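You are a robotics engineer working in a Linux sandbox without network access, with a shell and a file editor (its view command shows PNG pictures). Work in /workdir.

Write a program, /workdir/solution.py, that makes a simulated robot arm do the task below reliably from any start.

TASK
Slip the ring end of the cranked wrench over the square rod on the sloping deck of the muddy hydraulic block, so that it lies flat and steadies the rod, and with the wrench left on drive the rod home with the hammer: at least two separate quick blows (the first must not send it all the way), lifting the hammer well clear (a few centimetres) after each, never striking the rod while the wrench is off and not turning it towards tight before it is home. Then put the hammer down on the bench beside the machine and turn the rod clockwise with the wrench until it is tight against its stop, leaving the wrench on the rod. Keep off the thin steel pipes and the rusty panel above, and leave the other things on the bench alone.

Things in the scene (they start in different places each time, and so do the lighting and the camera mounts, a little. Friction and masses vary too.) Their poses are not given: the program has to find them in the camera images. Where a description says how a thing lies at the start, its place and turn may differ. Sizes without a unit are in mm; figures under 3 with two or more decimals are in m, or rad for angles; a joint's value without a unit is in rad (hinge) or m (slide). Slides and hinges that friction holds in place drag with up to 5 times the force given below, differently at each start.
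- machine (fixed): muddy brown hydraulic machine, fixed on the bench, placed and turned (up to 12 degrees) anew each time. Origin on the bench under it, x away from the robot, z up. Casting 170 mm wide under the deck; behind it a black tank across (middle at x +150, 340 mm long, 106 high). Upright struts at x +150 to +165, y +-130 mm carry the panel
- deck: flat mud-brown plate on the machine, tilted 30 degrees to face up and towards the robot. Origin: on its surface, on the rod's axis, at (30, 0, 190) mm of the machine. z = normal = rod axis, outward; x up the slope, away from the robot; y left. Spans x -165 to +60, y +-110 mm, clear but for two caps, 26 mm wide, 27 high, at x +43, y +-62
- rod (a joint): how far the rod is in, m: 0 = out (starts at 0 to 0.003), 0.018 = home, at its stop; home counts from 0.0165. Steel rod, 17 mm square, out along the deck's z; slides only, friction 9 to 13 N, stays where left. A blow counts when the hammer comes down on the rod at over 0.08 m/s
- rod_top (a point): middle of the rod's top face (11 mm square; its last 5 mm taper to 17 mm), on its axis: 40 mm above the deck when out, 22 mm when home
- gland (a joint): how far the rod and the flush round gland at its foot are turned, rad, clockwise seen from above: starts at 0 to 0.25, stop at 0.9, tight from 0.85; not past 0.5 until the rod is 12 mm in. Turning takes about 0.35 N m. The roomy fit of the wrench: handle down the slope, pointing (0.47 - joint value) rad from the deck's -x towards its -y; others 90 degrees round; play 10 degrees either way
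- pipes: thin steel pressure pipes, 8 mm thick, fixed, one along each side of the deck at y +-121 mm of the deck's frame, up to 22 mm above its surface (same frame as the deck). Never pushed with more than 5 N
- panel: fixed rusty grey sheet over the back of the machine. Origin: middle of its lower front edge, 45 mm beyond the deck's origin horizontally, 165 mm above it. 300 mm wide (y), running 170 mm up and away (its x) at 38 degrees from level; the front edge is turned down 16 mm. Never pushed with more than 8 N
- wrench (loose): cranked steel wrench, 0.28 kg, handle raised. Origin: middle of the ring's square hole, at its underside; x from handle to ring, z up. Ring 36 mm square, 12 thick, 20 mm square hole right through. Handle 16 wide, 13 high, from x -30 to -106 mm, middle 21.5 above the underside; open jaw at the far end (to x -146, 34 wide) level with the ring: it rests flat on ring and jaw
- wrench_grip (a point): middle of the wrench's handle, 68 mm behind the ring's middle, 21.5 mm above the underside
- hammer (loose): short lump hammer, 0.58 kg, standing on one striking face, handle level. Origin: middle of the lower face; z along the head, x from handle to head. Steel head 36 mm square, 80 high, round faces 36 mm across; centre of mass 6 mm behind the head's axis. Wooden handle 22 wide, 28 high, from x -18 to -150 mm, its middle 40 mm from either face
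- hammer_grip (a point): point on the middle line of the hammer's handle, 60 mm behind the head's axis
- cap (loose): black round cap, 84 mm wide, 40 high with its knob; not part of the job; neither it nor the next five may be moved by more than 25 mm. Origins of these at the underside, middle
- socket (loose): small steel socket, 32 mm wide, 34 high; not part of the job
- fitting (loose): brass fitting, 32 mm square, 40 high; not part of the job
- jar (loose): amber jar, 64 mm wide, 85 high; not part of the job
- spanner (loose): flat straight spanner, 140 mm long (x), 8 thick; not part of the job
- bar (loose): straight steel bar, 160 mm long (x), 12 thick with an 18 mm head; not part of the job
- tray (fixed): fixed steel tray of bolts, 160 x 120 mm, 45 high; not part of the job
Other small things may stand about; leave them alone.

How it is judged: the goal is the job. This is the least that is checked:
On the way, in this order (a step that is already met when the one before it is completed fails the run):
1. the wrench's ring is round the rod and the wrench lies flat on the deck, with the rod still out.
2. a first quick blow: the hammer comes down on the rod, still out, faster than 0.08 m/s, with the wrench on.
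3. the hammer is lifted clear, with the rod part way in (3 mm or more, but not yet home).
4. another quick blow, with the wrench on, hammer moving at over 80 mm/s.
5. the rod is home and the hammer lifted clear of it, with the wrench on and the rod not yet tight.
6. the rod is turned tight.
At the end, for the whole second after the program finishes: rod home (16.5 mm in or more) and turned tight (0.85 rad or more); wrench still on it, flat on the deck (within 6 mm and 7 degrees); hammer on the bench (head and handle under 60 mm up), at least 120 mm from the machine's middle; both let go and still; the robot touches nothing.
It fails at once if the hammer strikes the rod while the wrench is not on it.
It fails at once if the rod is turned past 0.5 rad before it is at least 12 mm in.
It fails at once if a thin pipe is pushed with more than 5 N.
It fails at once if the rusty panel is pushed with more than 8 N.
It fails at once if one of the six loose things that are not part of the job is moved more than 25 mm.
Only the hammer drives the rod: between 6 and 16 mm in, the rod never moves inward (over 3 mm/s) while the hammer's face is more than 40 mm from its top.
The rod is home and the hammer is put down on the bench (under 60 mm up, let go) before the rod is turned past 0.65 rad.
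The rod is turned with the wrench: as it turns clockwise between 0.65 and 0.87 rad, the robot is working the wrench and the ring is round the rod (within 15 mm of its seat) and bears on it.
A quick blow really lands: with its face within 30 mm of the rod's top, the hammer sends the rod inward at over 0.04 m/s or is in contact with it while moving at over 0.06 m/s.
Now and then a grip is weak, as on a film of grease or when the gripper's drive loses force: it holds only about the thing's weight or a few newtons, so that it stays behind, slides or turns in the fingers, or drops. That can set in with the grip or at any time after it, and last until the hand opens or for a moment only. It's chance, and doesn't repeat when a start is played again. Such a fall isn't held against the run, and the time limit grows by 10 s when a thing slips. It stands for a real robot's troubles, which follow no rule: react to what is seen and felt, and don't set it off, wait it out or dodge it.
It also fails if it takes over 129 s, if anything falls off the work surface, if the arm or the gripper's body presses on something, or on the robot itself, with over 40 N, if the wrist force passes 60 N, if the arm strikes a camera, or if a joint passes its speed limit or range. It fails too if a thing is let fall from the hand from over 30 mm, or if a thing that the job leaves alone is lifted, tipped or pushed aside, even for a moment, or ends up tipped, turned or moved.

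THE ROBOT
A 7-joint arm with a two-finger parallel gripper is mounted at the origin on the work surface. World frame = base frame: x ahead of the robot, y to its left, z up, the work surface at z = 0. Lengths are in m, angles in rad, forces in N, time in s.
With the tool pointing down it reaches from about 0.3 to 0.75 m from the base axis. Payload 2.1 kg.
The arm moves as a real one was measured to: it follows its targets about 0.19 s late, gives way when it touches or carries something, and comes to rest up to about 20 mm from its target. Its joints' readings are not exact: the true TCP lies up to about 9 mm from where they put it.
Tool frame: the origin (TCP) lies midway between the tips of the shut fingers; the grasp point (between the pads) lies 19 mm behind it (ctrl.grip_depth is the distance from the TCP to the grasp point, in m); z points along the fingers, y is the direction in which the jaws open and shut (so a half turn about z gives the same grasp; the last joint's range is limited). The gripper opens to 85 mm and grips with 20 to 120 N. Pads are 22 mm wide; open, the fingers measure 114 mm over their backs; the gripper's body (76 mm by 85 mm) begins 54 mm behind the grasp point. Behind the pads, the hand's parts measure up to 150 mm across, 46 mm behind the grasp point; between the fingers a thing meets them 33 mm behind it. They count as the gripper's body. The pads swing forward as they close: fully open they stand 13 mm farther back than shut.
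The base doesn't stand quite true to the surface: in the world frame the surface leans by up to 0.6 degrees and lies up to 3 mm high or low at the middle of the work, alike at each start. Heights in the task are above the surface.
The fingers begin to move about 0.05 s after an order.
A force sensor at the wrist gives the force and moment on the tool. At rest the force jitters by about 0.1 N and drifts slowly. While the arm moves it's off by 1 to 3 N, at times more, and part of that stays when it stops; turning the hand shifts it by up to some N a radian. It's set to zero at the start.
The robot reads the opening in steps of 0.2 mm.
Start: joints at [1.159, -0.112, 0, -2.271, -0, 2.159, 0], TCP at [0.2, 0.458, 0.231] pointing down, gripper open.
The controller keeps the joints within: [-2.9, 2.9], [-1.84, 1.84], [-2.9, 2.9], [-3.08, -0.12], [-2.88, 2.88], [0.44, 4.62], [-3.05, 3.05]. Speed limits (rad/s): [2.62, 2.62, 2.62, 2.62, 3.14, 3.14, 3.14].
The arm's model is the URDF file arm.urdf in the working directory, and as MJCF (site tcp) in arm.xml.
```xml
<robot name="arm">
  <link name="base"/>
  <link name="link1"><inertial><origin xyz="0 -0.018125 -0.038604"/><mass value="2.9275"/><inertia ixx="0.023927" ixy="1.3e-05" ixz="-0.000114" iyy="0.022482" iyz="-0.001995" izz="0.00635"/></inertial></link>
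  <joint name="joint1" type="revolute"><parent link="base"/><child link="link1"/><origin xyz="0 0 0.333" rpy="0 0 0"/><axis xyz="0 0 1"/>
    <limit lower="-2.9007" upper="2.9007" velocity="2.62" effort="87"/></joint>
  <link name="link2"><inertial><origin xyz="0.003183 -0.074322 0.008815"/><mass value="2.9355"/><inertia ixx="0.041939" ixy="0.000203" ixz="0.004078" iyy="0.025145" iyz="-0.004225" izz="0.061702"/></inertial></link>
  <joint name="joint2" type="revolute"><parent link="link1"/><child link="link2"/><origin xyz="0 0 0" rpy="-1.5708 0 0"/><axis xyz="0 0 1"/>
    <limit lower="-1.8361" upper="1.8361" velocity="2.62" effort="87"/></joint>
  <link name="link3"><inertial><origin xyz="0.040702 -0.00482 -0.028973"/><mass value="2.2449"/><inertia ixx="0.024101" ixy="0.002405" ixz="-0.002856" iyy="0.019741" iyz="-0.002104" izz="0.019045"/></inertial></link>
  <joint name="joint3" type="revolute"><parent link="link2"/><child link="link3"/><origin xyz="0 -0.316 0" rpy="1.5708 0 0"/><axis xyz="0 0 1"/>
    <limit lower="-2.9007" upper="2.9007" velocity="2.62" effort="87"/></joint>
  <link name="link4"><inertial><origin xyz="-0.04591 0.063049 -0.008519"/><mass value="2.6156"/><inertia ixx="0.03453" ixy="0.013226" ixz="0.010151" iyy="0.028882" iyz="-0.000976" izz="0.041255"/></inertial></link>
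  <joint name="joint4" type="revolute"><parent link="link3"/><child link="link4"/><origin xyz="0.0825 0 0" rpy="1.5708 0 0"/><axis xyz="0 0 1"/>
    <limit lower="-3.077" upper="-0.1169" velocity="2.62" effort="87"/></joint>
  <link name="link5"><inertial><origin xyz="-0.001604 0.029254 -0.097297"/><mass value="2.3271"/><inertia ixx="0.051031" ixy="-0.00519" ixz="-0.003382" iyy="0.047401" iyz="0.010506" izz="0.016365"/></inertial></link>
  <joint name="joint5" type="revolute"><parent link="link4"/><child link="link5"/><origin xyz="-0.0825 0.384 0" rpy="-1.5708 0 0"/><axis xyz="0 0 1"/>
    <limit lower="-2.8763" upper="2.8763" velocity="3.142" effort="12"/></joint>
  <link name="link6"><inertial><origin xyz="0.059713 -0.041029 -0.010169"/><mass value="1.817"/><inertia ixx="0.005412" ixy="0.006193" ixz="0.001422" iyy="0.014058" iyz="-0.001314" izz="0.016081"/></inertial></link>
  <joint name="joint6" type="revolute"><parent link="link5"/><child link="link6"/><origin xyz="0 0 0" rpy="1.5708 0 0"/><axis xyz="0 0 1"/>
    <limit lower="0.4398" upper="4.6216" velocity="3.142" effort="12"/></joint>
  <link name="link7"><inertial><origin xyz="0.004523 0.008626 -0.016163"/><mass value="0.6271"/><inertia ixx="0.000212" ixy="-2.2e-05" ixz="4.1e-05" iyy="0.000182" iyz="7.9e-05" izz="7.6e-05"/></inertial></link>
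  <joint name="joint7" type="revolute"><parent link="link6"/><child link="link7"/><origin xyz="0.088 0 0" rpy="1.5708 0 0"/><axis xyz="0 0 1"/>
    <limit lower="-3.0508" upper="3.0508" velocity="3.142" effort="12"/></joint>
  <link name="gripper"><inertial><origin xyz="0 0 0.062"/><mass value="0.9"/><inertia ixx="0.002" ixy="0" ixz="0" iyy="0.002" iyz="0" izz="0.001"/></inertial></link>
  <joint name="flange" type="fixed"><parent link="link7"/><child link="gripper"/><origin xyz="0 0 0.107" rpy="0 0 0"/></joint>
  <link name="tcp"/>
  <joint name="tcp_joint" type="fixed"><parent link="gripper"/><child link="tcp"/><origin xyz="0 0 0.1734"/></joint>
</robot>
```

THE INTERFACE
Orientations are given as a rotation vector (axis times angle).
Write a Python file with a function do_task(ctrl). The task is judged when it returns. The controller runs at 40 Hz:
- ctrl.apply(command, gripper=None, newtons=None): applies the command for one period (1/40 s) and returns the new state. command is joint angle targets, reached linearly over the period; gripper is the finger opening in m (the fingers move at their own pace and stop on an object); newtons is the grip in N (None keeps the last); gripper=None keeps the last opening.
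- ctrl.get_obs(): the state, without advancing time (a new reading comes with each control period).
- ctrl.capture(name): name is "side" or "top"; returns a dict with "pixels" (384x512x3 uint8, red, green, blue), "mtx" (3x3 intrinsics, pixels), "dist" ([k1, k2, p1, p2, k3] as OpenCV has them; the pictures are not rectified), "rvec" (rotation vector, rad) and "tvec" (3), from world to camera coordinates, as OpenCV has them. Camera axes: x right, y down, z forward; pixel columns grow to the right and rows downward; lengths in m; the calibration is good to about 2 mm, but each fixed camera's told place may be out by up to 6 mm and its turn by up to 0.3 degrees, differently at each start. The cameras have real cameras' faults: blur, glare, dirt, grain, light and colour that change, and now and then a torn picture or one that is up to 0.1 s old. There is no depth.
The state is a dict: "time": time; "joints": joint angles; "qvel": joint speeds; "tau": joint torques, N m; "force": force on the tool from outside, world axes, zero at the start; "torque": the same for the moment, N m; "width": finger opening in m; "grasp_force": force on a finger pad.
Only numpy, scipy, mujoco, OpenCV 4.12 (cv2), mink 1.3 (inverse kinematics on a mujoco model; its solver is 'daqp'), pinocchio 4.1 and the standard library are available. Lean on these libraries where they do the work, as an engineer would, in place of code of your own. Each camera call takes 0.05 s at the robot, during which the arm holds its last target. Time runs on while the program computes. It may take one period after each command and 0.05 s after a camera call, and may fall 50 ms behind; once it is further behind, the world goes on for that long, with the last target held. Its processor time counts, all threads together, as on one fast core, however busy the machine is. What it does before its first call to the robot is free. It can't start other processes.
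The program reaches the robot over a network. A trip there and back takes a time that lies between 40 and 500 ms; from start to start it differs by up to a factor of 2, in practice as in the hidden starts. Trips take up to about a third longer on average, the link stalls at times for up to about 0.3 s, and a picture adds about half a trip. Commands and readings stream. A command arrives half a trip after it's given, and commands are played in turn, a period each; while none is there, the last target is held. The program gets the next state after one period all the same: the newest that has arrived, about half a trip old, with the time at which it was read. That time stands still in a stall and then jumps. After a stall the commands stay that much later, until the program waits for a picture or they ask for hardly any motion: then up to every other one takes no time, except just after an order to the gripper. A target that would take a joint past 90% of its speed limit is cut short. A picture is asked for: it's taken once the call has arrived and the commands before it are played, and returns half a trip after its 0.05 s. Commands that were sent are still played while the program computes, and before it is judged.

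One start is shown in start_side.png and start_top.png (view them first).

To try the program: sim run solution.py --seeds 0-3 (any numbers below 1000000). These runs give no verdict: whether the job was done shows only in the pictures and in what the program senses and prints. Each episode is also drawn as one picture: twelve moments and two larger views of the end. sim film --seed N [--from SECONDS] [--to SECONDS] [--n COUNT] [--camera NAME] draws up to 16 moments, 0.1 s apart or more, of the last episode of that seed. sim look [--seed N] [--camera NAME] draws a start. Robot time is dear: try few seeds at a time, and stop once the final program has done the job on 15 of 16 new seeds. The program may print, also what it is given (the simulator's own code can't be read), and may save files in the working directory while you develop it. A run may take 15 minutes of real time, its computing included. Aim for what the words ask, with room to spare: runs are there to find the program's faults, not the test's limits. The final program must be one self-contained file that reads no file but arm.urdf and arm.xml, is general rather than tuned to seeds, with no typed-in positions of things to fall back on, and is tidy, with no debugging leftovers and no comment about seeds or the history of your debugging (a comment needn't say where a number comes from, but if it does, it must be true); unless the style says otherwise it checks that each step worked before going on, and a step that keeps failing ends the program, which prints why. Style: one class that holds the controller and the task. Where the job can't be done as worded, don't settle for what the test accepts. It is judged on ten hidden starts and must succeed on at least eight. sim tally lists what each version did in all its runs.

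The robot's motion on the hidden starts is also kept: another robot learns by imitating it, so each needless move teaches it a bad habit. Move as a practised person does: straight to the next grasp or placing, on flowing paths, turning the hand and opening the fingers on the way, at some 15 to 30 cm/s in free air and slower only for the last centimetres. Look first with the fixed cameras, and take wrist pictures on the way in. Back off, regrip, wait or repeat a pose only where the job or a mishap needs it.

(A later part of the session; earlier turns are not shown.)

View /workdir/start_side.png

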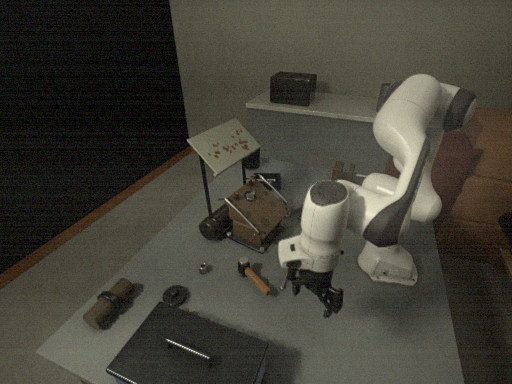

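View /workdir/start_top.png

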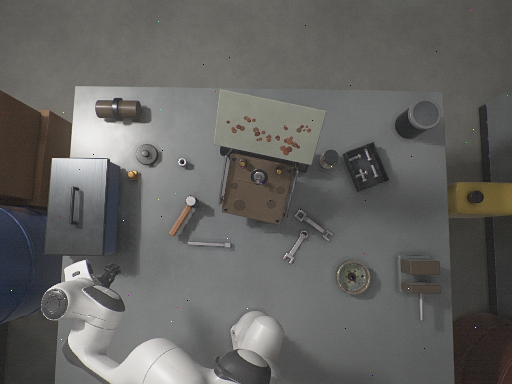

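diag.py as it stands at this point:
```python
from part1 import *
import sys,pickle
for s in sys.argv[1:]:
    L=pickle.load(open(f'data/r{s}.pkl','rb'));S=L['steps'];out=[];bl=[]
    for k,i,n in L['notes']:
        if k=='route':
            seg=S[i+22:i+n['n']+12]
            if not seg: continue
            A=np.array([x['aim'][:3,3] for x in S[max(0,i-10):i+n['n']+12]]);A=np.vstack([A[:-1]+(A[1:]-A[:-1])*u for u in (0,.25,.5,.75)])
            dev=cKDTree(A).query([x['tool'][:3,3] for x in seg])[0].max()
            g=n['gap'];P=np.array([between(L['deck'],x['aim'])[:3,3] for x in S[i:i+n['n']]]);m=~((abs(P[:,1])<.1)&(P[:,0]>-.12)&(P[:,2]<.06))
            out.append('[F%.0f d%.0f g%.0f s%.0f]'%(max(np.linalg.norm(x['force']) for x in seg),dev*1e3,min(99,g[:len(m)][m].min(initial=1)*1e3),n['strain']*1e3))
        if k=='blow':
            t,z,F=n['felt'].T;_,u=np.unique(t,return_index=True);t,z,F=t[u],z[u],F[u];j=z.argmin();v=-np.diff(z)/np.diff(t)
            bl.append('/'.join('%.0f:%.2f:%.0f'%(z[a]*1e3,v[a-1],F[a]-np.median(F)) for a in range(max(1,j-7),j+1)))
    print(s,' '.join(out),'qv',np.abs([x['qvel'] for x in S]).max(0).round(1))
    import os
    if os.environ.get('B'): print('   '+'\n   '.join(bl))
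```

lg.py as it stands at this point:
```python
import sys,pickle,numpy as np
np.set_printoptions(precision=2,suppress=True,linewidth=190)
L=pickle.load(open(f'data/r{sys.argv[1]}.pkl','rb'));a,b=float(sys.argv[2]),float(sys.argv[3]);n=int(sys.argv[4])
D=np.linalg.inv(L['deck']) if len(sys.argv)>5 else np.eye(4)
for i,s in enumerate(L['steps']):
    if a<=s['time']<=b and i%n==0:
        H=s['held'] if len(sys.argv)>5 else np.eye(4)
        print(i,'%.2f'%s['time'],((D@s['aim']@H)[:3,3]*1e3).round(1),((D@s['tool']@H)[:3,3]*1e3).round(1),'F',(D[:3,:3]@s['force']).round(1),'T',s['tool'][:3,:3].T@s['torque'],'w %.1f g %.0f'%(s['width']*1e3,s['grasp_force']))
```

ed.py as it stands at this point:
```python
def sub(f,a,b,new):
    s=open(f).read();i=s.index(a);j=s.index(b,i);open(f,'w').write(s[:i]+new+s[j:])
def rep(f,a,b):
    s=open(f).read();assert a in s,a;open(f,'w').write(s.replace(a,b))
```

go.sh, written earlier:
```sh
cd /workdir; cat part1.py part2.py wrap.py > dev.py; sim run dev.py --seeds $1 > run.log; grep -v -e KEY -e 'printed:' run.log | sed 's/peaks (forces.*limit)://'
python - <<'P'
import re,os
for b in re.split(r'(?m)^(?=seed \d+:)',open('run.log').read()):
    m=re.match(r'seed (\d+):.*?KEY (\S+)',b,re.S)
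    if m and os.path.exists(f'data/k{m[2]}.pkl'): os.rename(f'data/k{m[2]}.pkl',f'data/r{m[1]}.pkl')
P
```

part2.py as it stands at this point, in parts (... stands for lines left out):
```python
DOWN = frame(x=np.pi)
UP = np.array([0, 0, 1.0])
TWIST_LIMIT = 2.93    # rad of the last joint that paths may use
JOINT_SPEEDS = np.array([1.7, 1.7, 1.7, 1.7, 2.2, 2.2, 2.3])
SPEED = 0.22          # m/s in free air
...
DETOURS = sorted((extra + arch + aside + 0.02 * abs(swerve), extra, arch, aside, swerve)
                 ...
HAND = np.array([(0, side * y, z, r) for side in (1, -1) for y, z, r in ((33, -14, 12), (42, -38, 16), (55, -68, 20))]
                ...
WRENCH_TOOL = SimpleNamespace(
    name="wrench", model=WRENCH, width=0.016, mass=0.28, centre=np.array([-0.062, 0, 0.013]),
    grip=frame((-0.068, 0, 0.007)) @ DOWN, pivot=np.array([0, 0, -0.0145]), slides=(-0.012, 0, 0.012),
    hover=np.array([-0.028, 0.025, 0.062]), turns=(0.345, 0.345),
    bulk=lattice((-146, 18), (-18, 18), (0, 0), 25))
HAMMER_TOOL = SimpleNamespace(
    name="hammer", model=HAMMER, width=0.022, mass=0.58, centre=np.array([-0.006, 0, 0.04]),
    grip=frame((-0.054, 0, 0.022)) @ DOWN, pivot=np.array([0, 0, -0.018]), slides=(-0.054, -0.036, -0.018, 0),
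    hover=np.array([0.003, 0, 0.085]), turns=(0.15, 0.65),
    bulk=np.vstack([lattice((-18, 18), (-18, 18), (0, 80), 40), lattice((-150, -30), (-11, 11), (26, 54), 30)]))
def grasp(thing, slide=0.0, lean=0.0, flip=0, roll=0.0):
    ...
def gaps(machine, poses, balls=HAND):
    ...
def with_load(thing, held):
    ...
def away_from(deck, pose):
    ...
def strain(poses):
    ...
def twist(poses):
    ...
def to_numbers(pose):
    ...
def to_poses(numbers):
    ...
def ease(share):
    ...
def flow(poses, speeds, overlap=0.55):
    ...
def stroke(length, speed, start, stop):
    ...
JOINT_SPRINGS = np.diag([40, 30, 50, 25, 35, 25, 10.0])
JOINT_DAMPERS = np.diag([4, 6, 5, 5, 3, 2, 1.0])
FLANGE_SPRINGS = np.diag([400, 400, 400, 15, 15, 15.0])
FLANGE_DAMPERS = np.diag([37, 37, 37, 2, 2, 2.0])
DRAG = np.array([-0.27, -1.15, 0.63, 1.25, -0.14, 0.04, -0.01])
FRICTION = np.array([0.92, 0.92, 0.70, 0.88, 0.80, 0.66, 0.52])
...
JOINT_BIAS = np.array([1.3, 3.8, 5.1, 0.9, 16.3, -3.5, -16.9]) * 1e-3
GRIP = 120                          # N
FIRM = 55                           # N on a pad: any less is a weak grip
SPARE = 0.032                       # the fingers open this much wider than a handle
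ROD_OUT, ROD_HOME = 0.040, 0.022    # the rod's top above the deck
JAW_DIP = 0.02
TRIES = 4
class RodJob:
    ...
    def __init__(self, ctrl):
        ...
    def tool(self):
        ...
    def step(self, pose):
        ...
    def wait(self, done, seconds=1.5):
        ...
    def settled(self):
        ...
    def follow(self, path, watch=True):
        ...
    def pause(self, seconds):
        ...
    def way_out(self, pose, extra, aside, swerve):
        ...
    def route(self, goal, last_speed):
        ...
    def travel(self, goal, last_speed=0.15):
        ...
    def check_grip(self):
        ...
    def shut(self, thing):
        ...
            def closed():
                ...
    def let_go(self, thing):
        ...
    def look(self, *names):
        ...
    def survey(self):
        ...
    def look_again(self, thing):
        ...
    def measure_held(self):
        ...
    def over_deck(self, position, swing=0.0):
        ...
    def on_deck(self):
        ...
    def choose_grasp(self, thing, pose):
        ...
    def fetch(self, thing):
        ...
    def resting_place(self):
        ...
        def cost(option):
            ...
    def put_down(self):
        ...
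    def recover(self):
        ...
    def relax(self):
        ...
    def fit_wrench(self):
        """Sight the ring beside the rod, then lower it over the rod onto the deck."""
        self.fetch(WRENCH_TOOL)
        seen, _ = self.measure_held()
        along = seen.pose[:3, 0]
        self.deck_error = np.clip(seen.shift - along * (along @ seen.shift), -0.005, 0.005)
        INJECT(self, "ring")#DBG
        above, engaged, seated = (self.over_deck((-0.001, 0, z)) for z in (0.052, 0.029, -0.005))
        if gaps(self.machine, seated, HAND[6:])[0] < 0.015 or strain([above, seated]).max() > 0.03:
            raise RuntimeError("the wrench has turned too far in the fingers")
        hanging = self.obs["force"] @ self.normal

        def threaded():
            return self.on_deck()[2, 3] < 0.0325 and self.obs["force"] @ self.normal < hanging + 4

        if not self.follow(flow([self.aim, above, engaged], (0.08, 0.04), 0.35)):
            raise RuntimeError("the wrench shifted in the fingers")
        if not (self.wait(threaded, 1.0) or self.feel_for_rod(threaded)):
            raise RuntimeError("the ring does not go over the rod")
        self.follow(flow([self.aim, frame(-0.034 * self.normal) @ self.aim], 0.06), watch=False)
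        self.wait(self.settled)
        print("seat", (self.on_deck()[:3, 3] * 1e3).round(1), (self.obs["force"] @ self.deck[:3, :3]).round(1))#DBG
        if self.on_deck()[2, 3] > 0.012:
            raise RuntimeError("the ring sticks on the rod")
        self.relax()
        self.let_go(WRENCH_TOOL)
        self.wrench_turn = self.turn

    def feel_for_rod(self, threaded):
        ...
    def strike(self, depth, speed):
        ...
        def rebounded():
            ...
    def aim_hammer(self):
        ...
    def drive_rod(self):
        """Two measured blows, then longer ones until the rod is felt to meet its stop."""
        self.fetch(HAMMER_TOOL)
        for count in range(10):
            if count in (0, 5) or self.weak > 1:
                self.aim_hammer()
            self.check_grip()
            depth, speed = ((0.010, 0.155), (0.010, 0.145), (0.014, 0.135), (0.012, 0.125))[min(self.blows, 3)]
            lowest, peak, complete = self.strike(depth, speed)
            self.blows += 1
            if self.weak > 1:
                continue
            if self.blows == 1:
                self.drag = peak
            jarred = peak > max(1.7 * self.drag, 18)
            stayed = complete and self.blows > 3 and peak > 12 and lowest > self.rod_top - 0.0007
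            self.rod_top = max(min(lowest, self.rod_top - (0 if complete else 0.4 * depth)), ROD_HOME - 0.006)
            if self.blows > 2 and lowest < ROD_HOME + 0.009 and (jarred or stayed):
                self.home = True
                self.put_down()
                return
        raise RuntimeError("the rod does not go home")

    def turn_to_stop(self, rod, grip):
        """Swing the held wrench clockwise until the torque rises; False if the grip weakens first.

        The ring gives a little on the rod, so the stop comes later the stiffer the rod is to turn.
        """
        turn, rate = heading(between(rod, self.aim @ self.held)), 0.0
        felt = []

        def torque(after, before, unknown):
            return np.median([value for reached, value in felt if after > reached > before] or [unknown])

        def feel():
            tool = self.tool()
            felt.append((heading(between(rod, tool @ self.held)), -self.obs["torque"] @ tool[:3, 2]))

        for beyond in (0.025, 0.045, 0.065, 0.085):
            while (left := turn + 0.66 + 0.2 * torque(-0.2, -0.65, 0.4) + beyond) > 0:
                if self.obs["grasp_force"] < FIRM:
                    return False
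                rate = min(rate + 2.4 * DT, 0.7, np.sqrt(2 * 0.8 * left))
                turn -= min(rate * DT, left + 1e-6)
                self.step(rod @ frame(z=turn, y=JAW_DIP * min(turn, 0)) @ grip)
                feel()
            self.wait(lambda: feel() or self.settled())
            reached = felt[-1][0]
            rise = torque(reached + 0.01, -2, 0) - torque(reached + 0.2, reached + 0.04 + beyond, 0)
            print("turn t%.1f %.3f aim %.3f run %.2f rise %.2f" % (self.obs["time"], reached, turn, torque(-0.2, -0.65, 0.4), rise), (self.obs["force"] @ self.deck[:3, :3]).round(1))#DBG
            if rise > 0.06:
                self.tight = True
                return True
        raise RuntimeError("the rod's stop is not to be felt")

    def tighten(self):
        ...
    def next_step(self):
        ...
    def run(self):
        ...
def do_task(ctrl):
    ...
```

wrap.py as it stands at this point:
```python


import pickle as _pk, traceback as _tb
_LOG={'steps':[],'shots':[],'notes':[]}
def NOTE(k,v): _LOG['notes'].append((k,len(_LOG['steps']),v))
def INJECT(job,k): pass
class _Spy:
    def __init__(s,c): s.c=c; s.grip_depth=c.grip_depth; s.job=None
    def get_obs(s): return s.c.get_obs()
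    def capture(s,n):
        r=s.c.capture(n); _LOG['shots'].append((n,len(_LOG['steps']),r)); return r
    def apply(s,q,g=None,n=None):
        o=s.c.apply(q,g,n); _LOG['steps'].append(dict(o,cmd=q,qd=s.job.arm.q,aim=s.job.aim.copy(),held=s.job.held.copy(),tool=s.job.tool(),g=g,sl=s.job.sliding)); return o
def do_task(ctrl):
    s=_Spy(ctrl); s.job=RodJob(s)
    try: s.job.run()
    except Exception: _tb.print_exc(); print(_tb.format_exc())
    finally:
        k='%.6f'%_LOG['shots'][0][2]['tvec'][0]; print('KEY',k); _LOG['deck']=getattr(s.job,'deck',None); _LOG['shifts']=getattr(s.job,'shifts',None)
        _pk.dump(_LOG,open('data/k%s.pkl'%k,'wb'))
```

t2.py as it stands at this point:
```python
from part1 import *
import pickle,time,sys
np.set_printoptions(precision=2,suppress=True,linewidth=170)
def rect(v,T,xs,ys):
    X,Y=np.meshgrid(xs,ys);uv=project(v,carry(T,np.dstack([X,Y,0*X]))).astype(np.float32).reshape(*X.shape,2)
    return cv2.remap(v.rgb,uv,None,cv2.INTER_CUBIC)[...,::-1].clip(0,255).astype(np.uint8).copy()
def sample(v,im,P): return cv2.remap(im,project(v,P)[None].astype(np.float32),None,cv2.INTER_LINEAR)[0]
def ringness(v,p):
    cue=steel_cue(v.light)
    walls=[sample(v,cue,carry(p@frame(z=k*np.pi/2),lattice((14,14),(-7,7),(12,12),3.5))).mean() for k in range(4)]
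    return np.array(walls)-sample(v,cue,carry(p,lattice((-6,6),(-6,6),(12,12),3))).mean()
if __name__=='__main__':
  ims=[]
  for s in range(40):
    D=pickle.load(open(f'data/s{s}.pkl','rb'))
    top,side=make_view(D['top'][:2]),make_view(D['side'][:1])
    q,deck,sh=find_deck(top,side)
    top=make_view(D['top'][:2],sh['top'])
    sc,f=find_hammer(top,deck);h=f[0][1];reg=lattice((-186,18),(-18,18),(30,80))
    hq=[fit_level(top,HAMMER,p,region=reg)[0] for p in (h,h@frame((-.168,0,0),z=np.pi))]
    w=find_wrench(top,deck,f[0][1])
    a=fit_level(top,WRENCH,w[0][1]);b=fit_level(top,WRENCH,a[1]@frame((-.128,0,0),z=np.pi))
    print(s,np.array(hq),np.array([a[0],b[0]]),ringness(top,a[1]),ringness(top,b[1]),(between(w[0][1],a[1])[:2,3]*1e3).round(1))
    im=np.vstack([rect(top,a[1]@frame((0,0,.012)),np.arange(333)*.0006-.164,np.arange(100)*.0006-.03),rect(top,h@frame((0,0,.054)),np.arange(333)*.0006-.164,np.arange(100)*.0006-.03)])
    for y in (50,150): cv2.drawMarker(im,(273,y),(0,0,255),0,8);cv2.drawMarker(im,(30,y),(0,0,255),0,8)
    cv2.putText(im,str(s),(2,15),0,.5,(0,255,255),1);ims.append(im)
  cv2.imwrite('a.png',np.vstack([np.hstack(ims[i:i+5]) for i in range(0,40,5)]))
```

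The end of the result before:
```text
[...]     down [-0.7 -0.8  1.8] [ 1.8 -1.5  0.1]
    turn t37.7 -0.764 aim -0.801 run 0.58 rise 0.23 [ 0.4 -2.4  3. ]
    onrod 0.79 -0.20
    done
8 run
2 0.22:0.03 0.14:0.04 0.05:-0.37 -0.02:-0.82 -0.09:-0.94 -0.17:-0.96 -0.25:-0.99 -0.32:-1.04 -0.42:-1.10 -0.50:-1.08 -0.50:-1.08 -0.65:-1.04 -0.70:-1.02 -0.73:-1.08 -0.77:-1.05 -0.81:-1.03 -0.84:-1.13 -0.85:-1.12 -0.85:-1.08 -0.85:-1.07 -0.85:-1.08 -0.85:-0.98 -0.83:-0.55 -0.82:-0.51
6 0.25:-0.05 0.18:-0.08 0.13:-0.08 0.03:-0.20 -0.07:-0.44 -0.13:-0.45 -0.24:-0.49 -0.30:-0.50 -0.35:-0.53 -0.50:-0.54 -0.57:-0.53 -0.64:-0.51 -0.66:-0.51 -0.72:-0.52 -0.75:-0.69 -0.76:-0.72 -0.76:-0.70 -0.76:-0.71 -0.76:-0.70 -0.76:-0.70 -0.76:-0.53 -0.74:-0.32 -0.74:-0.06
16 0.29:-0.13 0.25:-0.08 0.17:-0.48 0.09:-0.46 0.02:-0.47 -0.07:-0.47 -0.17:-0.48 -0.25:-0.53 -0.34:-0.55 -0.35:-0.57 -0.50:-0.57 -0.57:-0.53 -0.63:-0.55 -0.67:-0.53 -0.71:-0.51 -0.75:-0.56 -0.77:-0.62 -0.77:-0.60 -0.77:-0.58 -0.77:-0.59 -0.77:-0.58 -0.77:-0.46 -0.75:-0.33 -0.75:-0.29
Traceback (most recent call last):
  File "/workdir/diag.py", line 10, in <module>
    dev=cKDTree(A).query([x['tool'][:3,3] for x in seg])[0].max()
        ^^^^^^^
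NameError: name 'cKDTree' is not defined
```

```bash
cd /workdir; mkdir -p data/D; cp data/r{2,6,16,19,29,35,36,0}.pkl data/D; sed -i '1a from scipy.spatial import cKDTree' diag.py; python diag.py 2 6 16 19 29 35 36 0; python lg.py 29 12.8 16.2 5 d | cut -c1-120; python - <<'E'
import pickle,numpy as np
L=pickle.load(open('data/r29.pkl','rb'))
print([(s['time'],s['force'].round().tolist(),s['tool'][:3,3].round(3).tolist()) for s in L['steps'] if np.linalg.norm(s['force'])>12][:12])
E
ls -t pics | head -3
```

```text
2 [F5 d3 g32 s0] [F6 d7 g33 s0] [F3 d4 g20 s0] [F8 d6 g9 s2] [F9 d3 g25 s0] [F4 d6 g25 s0] qv [1.9 0.8 1.7 1.  1.7 1.1 2. ]
6 [F4 d2 g99 s0] [F6 d5 g35 s0] [F4 d7 g49 s0] [F10 d6 g40 s0] [F10 d4 g34 s0] [F5 d7 g50 s0] qv [0.8 1.1 0.3 0.9 0.4 0.8 2. ]
16 [F4 d4 g11 s0] [F7 d6 g11 s0] [F4 d6 g60 s0] [F10 d6 g42 s0] [F9 d3 g40 s0] [F5 d6 g32 s0] qv [0.9 0.9 0.8 0.8 2.5 0.9 2. ]
19 [F4 d4 g99 s0] [F6 d7 g45 s0] [F3 d4 g27 s0] [F10 d8 g27 s0] [F10 d4 g42 s0] [F3 d6 g28 s0] qv [0.7 1.2 0.6 0.9 0.7 0.9 0.7]
29 [F6 d3 g16 s0] [F7 d6 g16 s0] [F4 d11 g25 s0] [F11 d6 g25 s0] [F9 d4 g25 s0] [F4 d4 g26 s0] qv [2.  0.8 2.  1.2 1.4 1.4 2.2]
35 [F5 d2 g99 s0] [F6 d4 g32 s0] [F4 d3 g7 s0] [F10 d6 g8 s0] [F9 d3 g31 s0] [F4 d5 g49 s0] qv [0.6 0.7 0.4 0.4 1.2 0.8 2.1]
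36 [F4 d4 g90 s0] [F7 d6 g36 s0] [F4 d3 g29 s0] [F10 d7 g30 s0] [F9 d5 g55 s0] [F4 d6 g44 s0] qv [0.9 0.8 0.3 1.2 0.4 1.3 2. ]
0 [F5 d3 g99 s0] [F6 d4 g55 s0] [F4 d4 g26 s0] [F9 d5 g19 s0] [F8 d3 g55 s0] [F5 d7 g43 s0] qv [0.9 0.8 0.6 0.5 1.6 0.7 2.2]
385 12.93 [-5.   4.1 52.5] [-33.6  33.   56.6] F [-1.8  0.2 -2.2] T [ 0.47 -1.54  0.03] w 13.1 g 118
390 13.06 [-1.5  0.5 50.3] [-23.9  23.2  55.6] F [-1.4 -0.8 -2.9] T [ 0.42 -1.51  0.02] w 13.1 g 118
395 13.18 [-1. -0. 46.] [-14.8  13.9  54.6] F [-2.  -0.6 -2.6] T [ 0.37 -1.49  0.02] w 13.1 g 117
400 13.29 [-1.  -0.  40.1] [-7.8  6.6 53.7] F [-0.6 -1.2 -2.1] T [ 0.33 -1.48  0.03] w 13.1 g 117
405 13.43 [-1.  -0.  34.4] [-2.7  0.9 51.9] F [-0.3 -1.5 -2.3] T [ 0.34 -1.47  0.02] w 13.1 g 117
410 13.52 [-1.   0.  30.6] [-2.1 -0.3 50. ] F [-1.3 -1.1 -2.1] T [ 0.35 -1.48  0.04] w 13.1 g 117
415 13.62 [-1.  -0.  29.1] [-3.2  0.7 45.9] F [-1.  -0.3 -2.5] T [ 0.42 -1.48  0.02] w 13.1 g 117
420 13.79 [-1. -0. 29.] [-3.7  0.8 41.5] F [-1.5 -1.3  0.7] T [ 0.31 -1.27  0.05] w 13.1 g 118
425 13.87 [-1. -0. 29.] [-2.  -1.2 36.5] F [-0.4 -1.7 -0.6] T [ 0.1  -1.27  0.11] w 13.1 g 117
430 13.97 [-1. -0. 29.] [-1.  -3.2 33.4] F [-0.1 -0.7 -2.5] T [ 0.35 -1.36  0.02] w 13.1 g 118
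435 14.13 [-1.  -0.  28.2] [ 0.4 -1.8 29. ] F [-0.2 -1.8 -2.7] T [-0.04 -1.49  0.13] w 13.1 g 118
440 14.31 [-1. -0. 24.] [ 0.6 -1.8 28.6] F [-0.5 -2.  -2.2] T [-0.09 -1.5   0.11] w 13.1 g 118
445 14.39 [-1.  -0.  16.2] [ 0.6 -1.8 28.5] F [-0.5 -2.1 -2.1] T [-0.11 -1.51  0.13] w 13.1 g 118
450 14.56 [-1.  -0.   7.2] [ 0.6 -1.8 28.4] F [-0.8 -1.8 -1.9] T [-0.08 -1.43  0.13] w 13.1 g 118
455 14.68 [-1.  -0.  -0.4] [ 0.3 -2.  24.1] F [-0.7 -1.4  0.4] T [ 0.12 -1.36  0.1 ] w 13.1 g 118
460 14.81 [-1.  -0.  -4.3] [ 1.5 -1.7 17.2] F [-6.3 -1.7  9.7] T [ 0.57 -1.62  0.06] w 13.1 g 117
465 14.93 [-1. -0. -5.] [ 2.1 -1.4  9.4] F [-5.2 -0.6 10.4] T [ 0.58 -1.37 -0.02] w 13.1 g 118
470 15.06 [-1. -0. -5.] [ 3.3 -0.4  6.6] F [-8.9 -0.3 26.5] T [ 0.72 -1.7   0.01] w 13.1 g 120
475 15.13 [-1. -0. -5.] [ 3.4 -0.2  6.4] F [-8.5 -0.6 24.9] T [ 0.64 -1.82  0.06] w 13.1 g 120
480 15.23 [-1. -0. -5.] [ 3.3 -0.1  6.3] F [-8.2 -0.8 23.9] T [ 0.56 -1.75  0.08] w 13.1 g 120
485 15.44 [-0.6 -0.  -3.9] [ 3.3 -0.1  6.2] F [-8.3 -0.4 24.5] T [ 0.74 -1.69  0.08] w 13.1 g 120
490 15.56 [ 1.6 -0.1  1.7] [ 3.3 -0.1  6.2] F [-8.1 -0.2 24.6] T [ 0.74 -1.69  0.08] w 13.1 g 120
495 15.68 [ 3.2 -0.1  6. ] [ 3.3 -0.2  6.2] F [-8.  -0.2 24.6] T [ 0.73 -1.68  0.08] w 13.1 g 120
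500 15.80 [ 3.3 -0.1  6.2] [ 3.3 -0.2  6.2] F [-7.5 -0.2 24.2] T [ 0.68 -1.62  0.07] w 13.1 g 120
505 15.92 [ 3.3 -0.1  6.2] [ 3.2 -0.5  6.4] F [ 1.1 -0.7  3.7] T [ 0.11 -0.84  0.04] w 13.1 g 118
510 16.05 [-12.2 -16.2   4.1] [-13.2 -17.    4.2] F [ 0.7 -0.1  2. ] T [ 0.31 -0.91  0.05] w 13.1 g 118
515 16.14 [-12.  -16.2  14.4] [-13.8 -17.1   4. ] F [ 0.8 -0.9  3.2] T [-0.02 -0.86  0.06] w 14.7 g 72
[(14.95, [-36.0, 5.0, 27.0], [0.593, -0.039, 0.175]), (14.975, [-44.0, 5.0, 35.0], [0.595, -0.039, 0.174]), (15.0, [-28.0, 2.0, 22.0], [0.595, -0.039, 0.174]), (15.0333, [-21.0, 2.0, 18.0], [0.595, -0.039, 0.174]), (15.0583, [-21.0, 1.0, 18.0], [0.595, -0.039, 0.174]), (15.0833, [-21.0, 1.0, 19.0], [0.595, -0.039, 0.174]), (15.1083, [-20.0, 1.0, 18.0], [0.595, -0.039, 0.174]), (15.1333, [-20.0, 1.0, 17.0], [0.595, -0.039, 0.174]), (15.1333, [-20.0, 1.0, 17.0], [0.595, -0.039, 0.174]), (15.1333, [-20.0, 1.0, 17.0], [0.595, -0.039, 0.174]), (15.1333, [-20.0, 1.0, 17.0], [0.595, -0.039, 0.174]), (15.1583, [-20.0, 1.0, 17.0], [0.595, -0.039, 0.174])]
film_80_36.png
film_80_35.png
film_80_29.png
```

```bash
cd /workdir; python - <<'E'
from ed import *
f='part2.py'
rep(f,"frame(-0.034 * self.normal) @ self.aim], 0.06)","frame(-0.032 * self.normal) @ self.aim], 0.04)")
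rep(f,"(0.052, 0.029, -0.005)","(0.052, 0.029, 0)")
rep(f,"(0.025, 0.045, 0.065, 0.085)","(0.04, 0.06, 0.08)");rep(f,"rise > 0.06","rise > 0.08")
rep(f,"((0.010, 0.155), (0.010, 0.145), (0.014, 0.135), (0.012, 0.125))","((0.010, 0.15), (0.010, 0.14), (0.013, 0.125))");rep(f,"min(self.blows, 3)","min(self.blows, 2)")
w='wrap.py'
rep(w,"def INJECT(job,k): pass","""import json as _js, os as _os
def _scen():
    if not _LOG['shots']: return None
    if 'scen' not in _LOG: _LOG['scen']=_js.load(open('inject.json')).get('%.6f'%_LOG['shots'][0][2]['tvec'][0]) if _os.path.exists('inject.json') else None
    return _LOG['scen']
def INJECT(job,k):
    sc=_scen()
    if sc and sc[0]=='ring': job.held=job.held@frame((sc[1]*MM,sc[2]*MM,0)); _LOG['scen']=None; print('INJECT',sc)""")
rep(w,"        o=s.c.apply(q,g,n);","""        sc=_scen()
        if sc and sc[0] in('drop','weak'):
            if s.job.thing and s.job.thing.name==sc[1] and (len(sc)<5 or s.job.home):
                s.k=getattr(s,'k',0)+1
                if s.k==int(sc[2]*40): print('INJECT',sc,s.job.obs['time'])
                if sc[2]*40<=s.k<(sc[2]+sc[3])*40:
                    if sc[0]=='drop': g=s.job.thing.width+.0015
                    else: n=20
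            elif getattr(s,'k',0)>sc[2]*40: _LOG['scen']=None
        o=s.c.apply(q,g,n);""")
E
cat > inj.py <<'E'
import sys,json,pickle
d=eval(sys.argv[1]);json.dump({'%.6f'%pickle.load(open(f'data/s{s}.pkl','rb'))['top'][0]['tvec'][0]:v for s,v in d.items()},open('inject.json','w'));print(','.join(map(str,d)))
E
bash go.sh $(python inj.py "{3:['ring',6,4],5:['ring',-4,-7],8:['drop','wrench',.9,.5],9:['drop','wrench',3.3,.5],12:['drop','hammer',1.0,.6],17:['drop','hammer',6.2,.6],18:['weak','hammer',1.0,9],22:['weak','wrench',1.0,9,1]}") | grep -v -e 'grasp \[' -e deck; ls -t pics | head -1
```

```text
seed 3: ran (41.27 s, 1.06 s of it while the program computed)
   {'wrist_N': 27.21, 'joint_speed': 0.42}
    wrench t11.2 [ 0.2 -2.2  1.8] p 0.00 q 0.83 s 348 [-0.4 -0.1 -0.7] 0
    INJECT ['ring', 6, 4]
    seat [ 3.1  4.6 -1.3] [-1.4  1.1  1.3]
    hammer t23.0 [-3.1  0.3 -3.2] p 0.00 q 0.78 s 438 [ 0.1  0.4 -0.2] 0
    onrod 0.75 0.30
    blow t24.6 to 30.0: 31.8 8 N gap 0.09
    blow t26.0 to 21.8: 25.4 9 N gap 0.04
    blow t27.5 to 12.4: 21.2 43 N gap 0.05
    down [-0.8 -0.5  1.2] [ 1.2  1.5 -0.2]
    turn t37.5 -0.866 aim -0.923 run 1.11 rise 0.21 [-1.  -2.2  3.1]
    onrod 0.66 -0.20
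    done
seed 5: ran (40.27 s, 1.03 s of it while the program computed)
   {'wrist_N': 19.77, 'joint_speed': 0.64}
    wrench t8.9 [-2.  -2.9 -2. ] p 0.00 q 0.79 s 341 [ 1.5  0.2 -0.9] 0
    INJECT ['ring', -4, -7]
    felt at 0.27598566308243727 [ 3.  -5.  32.1]
    seat [ 2.3 -6.  -2.2] [-3.6 -0.8  1.7]
    hammer t22.0 [-1.  -1.2 -1.2] p 0.00 q 0.79 s 385 [-1.5  0.1 -2.6] 0
    onrod 0.68 0.20
    blow t23.8 to 30.0: 32.1 11 N gap 0.08
    blow t25.1 to 22.1: 25.3 9 N gap 0.04
    blow t26.5 to 12.3: 22.1 33 N gap 0.07
    down [-0.9 -0.3  3. ] [3.1 2.2 4.4]
    turn t35.9 -0.861 aim -0.913 run 1.06 rise 0.02 [-0.8 -1.8  2.6]
    turn t36.5 -0.876 aim -0.933 run 1.06 rise 0.24 [-1.1 -2.4  2.8]
    onrod 0.73 -0.20
    done
seed 8: ran (32.05 s, 1.68 s of it while the program computed)
   {'wrist_N': 4.26, 'joint_speed': 0.64}
    INJECT ['drop', 'wrench', 0.9, 0.5] 6.325
    fit_wrench, at 7.6 s: the wrench slipped out of the hand
    fit_wrench, at 16.0 s: the fingers missed the wrench's handle
    fit_wrench, at 23.2 s: the fingers missed the wrench's handle
    fit_wrench, at 30.5 s: the fingers missed the wrench's handle
    giving up: fit_wrench keeps failing
seed 9: ran (60.4 s, 1.62 s of it while the program computed)
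   {'wrist_N': 28.56, 'joint_speed': 0.38}
    wrench t8.5 [ 0.3 -0.1 -0.1] p 0.00 q 0.80 s 317 [0.5 0.3 1.1] 0
    INJECT ['drop', 'wrench', 3.3, 0.5] 9.45
    felt at 0.3655913978494624 [-2.6 -1.4 32.3]
    seat [-1.2 -3.  31. ] [-8.5 -1.3 27.5]
    fit_wrench, at 16.5 s: the ring sticks on the rod
    down [-1.5  1.1 12. ] [ 2.1  4.6 16.4]
    wrench t30.8 [ 1.7 -0.4 -0.3] p 0.00 q 0.77 s 287 [0.5 0.5 1.1] 0
    seat [4.  0.7 1.8] [-1.1 -0.2  1.8]
    hammer t42.1 [-2.4  2.  -3.4] p 0.00 q 0.69 s 383 [ 0.   0.4 -3.9] 0
    onrod 0.77 0.25
    blow t43.9 to 30.0: 28.5 7 N gap 0.03
    blow t45.3 to 18.5: 21.0 10 N gap 0.06
    blow t46.7 to 8.0: 19.0 44 N gap 0.03
    down [-0.8 -0.9  1.1] [ 1.2  1.2 -0.2]
    turn t56.5 -0.864 aim -0.914 run 1.07 rise 0.22 [-2.3 -2.6  3.6]
    onrod 0.77 -0.20
    done
seed 12: stopped at 37.69 s: the force at the wrist passed 60 N (37.69 s, 1.37 s of it while the program computed)
   {'wrist_N': 60.32, 'joint_speed': 0.68}
    wrench t11.0 [-3.5 -1.  -0.6] p 0.00 q 0.81 s 408 [-0.4  0.3 -0.3] 0
    seat [3.  0.4 0.4] [-0.9 -0.   0.8]
    INJECT ['drop', 'hammer', 1.0, 0.6] 19.175
    drive_rod, at 20.4 s: the hammer slipped out of the hand
    drive_rod, at 30.2 s: the fingers missed the hammer's handle
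seed 17: ran (50.32 s, 1.76 s of it while the program computed)
   {'wrist_N': 28.0, 'joint_speed': 0.59}
    wrench t9.1 [ 0.5 -3.1  0.1] p 0.00 q 0.81 s 296 [-0.7  0.3 -1. ] 0
    seat [ 0.1  0.5 -1.8] [-1.3  0.2 -0.9]
    drive_rod, at 16.8 s: the hammer slipped out of the hand
    hammer t26.7 [-4.5  0.4 -6.8] p 0.00 q 0.67 s 290 [1.6 0.4 1.6] 0
    onrod 0.73 0.25
    blow t28.5 to 30.0: 36.1 8 N gap 0.05
    INJECT ['drop', 'hammer', 6.2, 0.6] 29.7583
    blow t29.9 to 26.1: 31.2 1 N gap 0.17
    blow t32.3 to 18.2: 51.1 -5 N gap 0.02
    drive_rod, at 32.4 s: the hammer slipped out of the hand
    drive_rod, at 40.4 s: the fingers missed the hammer's handle
    drive_rod, at 48.7 s: the fingers missed the hammer's handle
    giving up: drive_rod keeps failing
seed 18: ran (42.65 s, 1.0 s of it while the program computed)
   {'wrist_N': 25.28, 'joint_speed': 0.63}
    wrench t9.2 [ 2.5 -3.5 -1.9] p 0.00 q 0.81 s 396 [ 1.3 -0.1 -0.4] 0
    seat [3.2 0.6 1. ] [-0.4 -0.  -0.1]
    INJECT ['weak', 'hammer', 1.0, 9] 17.325
    hammer t19.8 [-3.9  3.9  4.4] p 0.00 q 0.65 s 354 [-0.6  0.1 -1.5] 0
    onrod 0.64 0.35
    blow t21.6 to 30.0: 29.7 8 N gap 0.09
    blow t23.0 to 19.7: 22.5 9 N gap 0.03
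    blow t24.4 to 9.5: 15.2 19 N gap 0.07
    down [-0.7  0.2  1.2] [ 1.7 -1.   0.1]
    turn t33.9 -0.842 aim -0.886 run 0.93 rise -0.05 [-1.  -2.2  3. ]
    turn t34.5 -0.860 aim -0.906 run 0.93 rise -0.02 [-0.8 -2.4  2.6]
    turn t35.0 -0.878 aim -0.926 run 0.93 rise 0.06 [-1.2 -2.4  2.7]
    tighten, at 35.0 s: the rod's stop is not to be felt
    tighten, at 38.3 s: the fingers missed the wrench's handle
    tighten, at 39.7 s: the fingers missed the wrench's handle
    tighten, at 41.1 s: the fingers missed the wrench's handle
    giving up: tighten keeps failing
seed 22: ran (39.28 s, 1.06 s of it while the program computed)
   {'wrist_N': 29.04, 'joint_speed': 0.65}
    wrench t9.8 [-4.1 -2.2 -2.9] p 0.00 q 0.74 s 334 [-0.3 -0.3 -0.5] 0
    seat [ 0.4 -0.1  0.4] [-3.2 -0.   4.2]
    hammer t20.2 [-0.9  0.9 -1.7] p 0.00 q 0.64 s 345 [-0.   0.2 -2.4] 0
    onrod 0.76 0.35
    blow t22.0 to 30.0: 30.5 7 N gap 0.05
    blow t23.4 to 20.5: 23.5 1 N gap 0.21
    blow t24.9 to 10.5: 20.4 11 N gap 0.11
    blow t26.4 to 5.3: 18.6 41 N gap 0.04
    down [-1.6  0.3  1.5] [ 1.5 -0.9  0.1]
    INJECT ['weak', 'wrench', 1.0, 9, 1] 33.8333
    turn t35.6 -0.859 aim -0.917 run 1.09 rise 0.24 [-1.2 -1.8  2.9]
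    onrod 0.71 -0.20
    done
8 run
film_88_22.png
```

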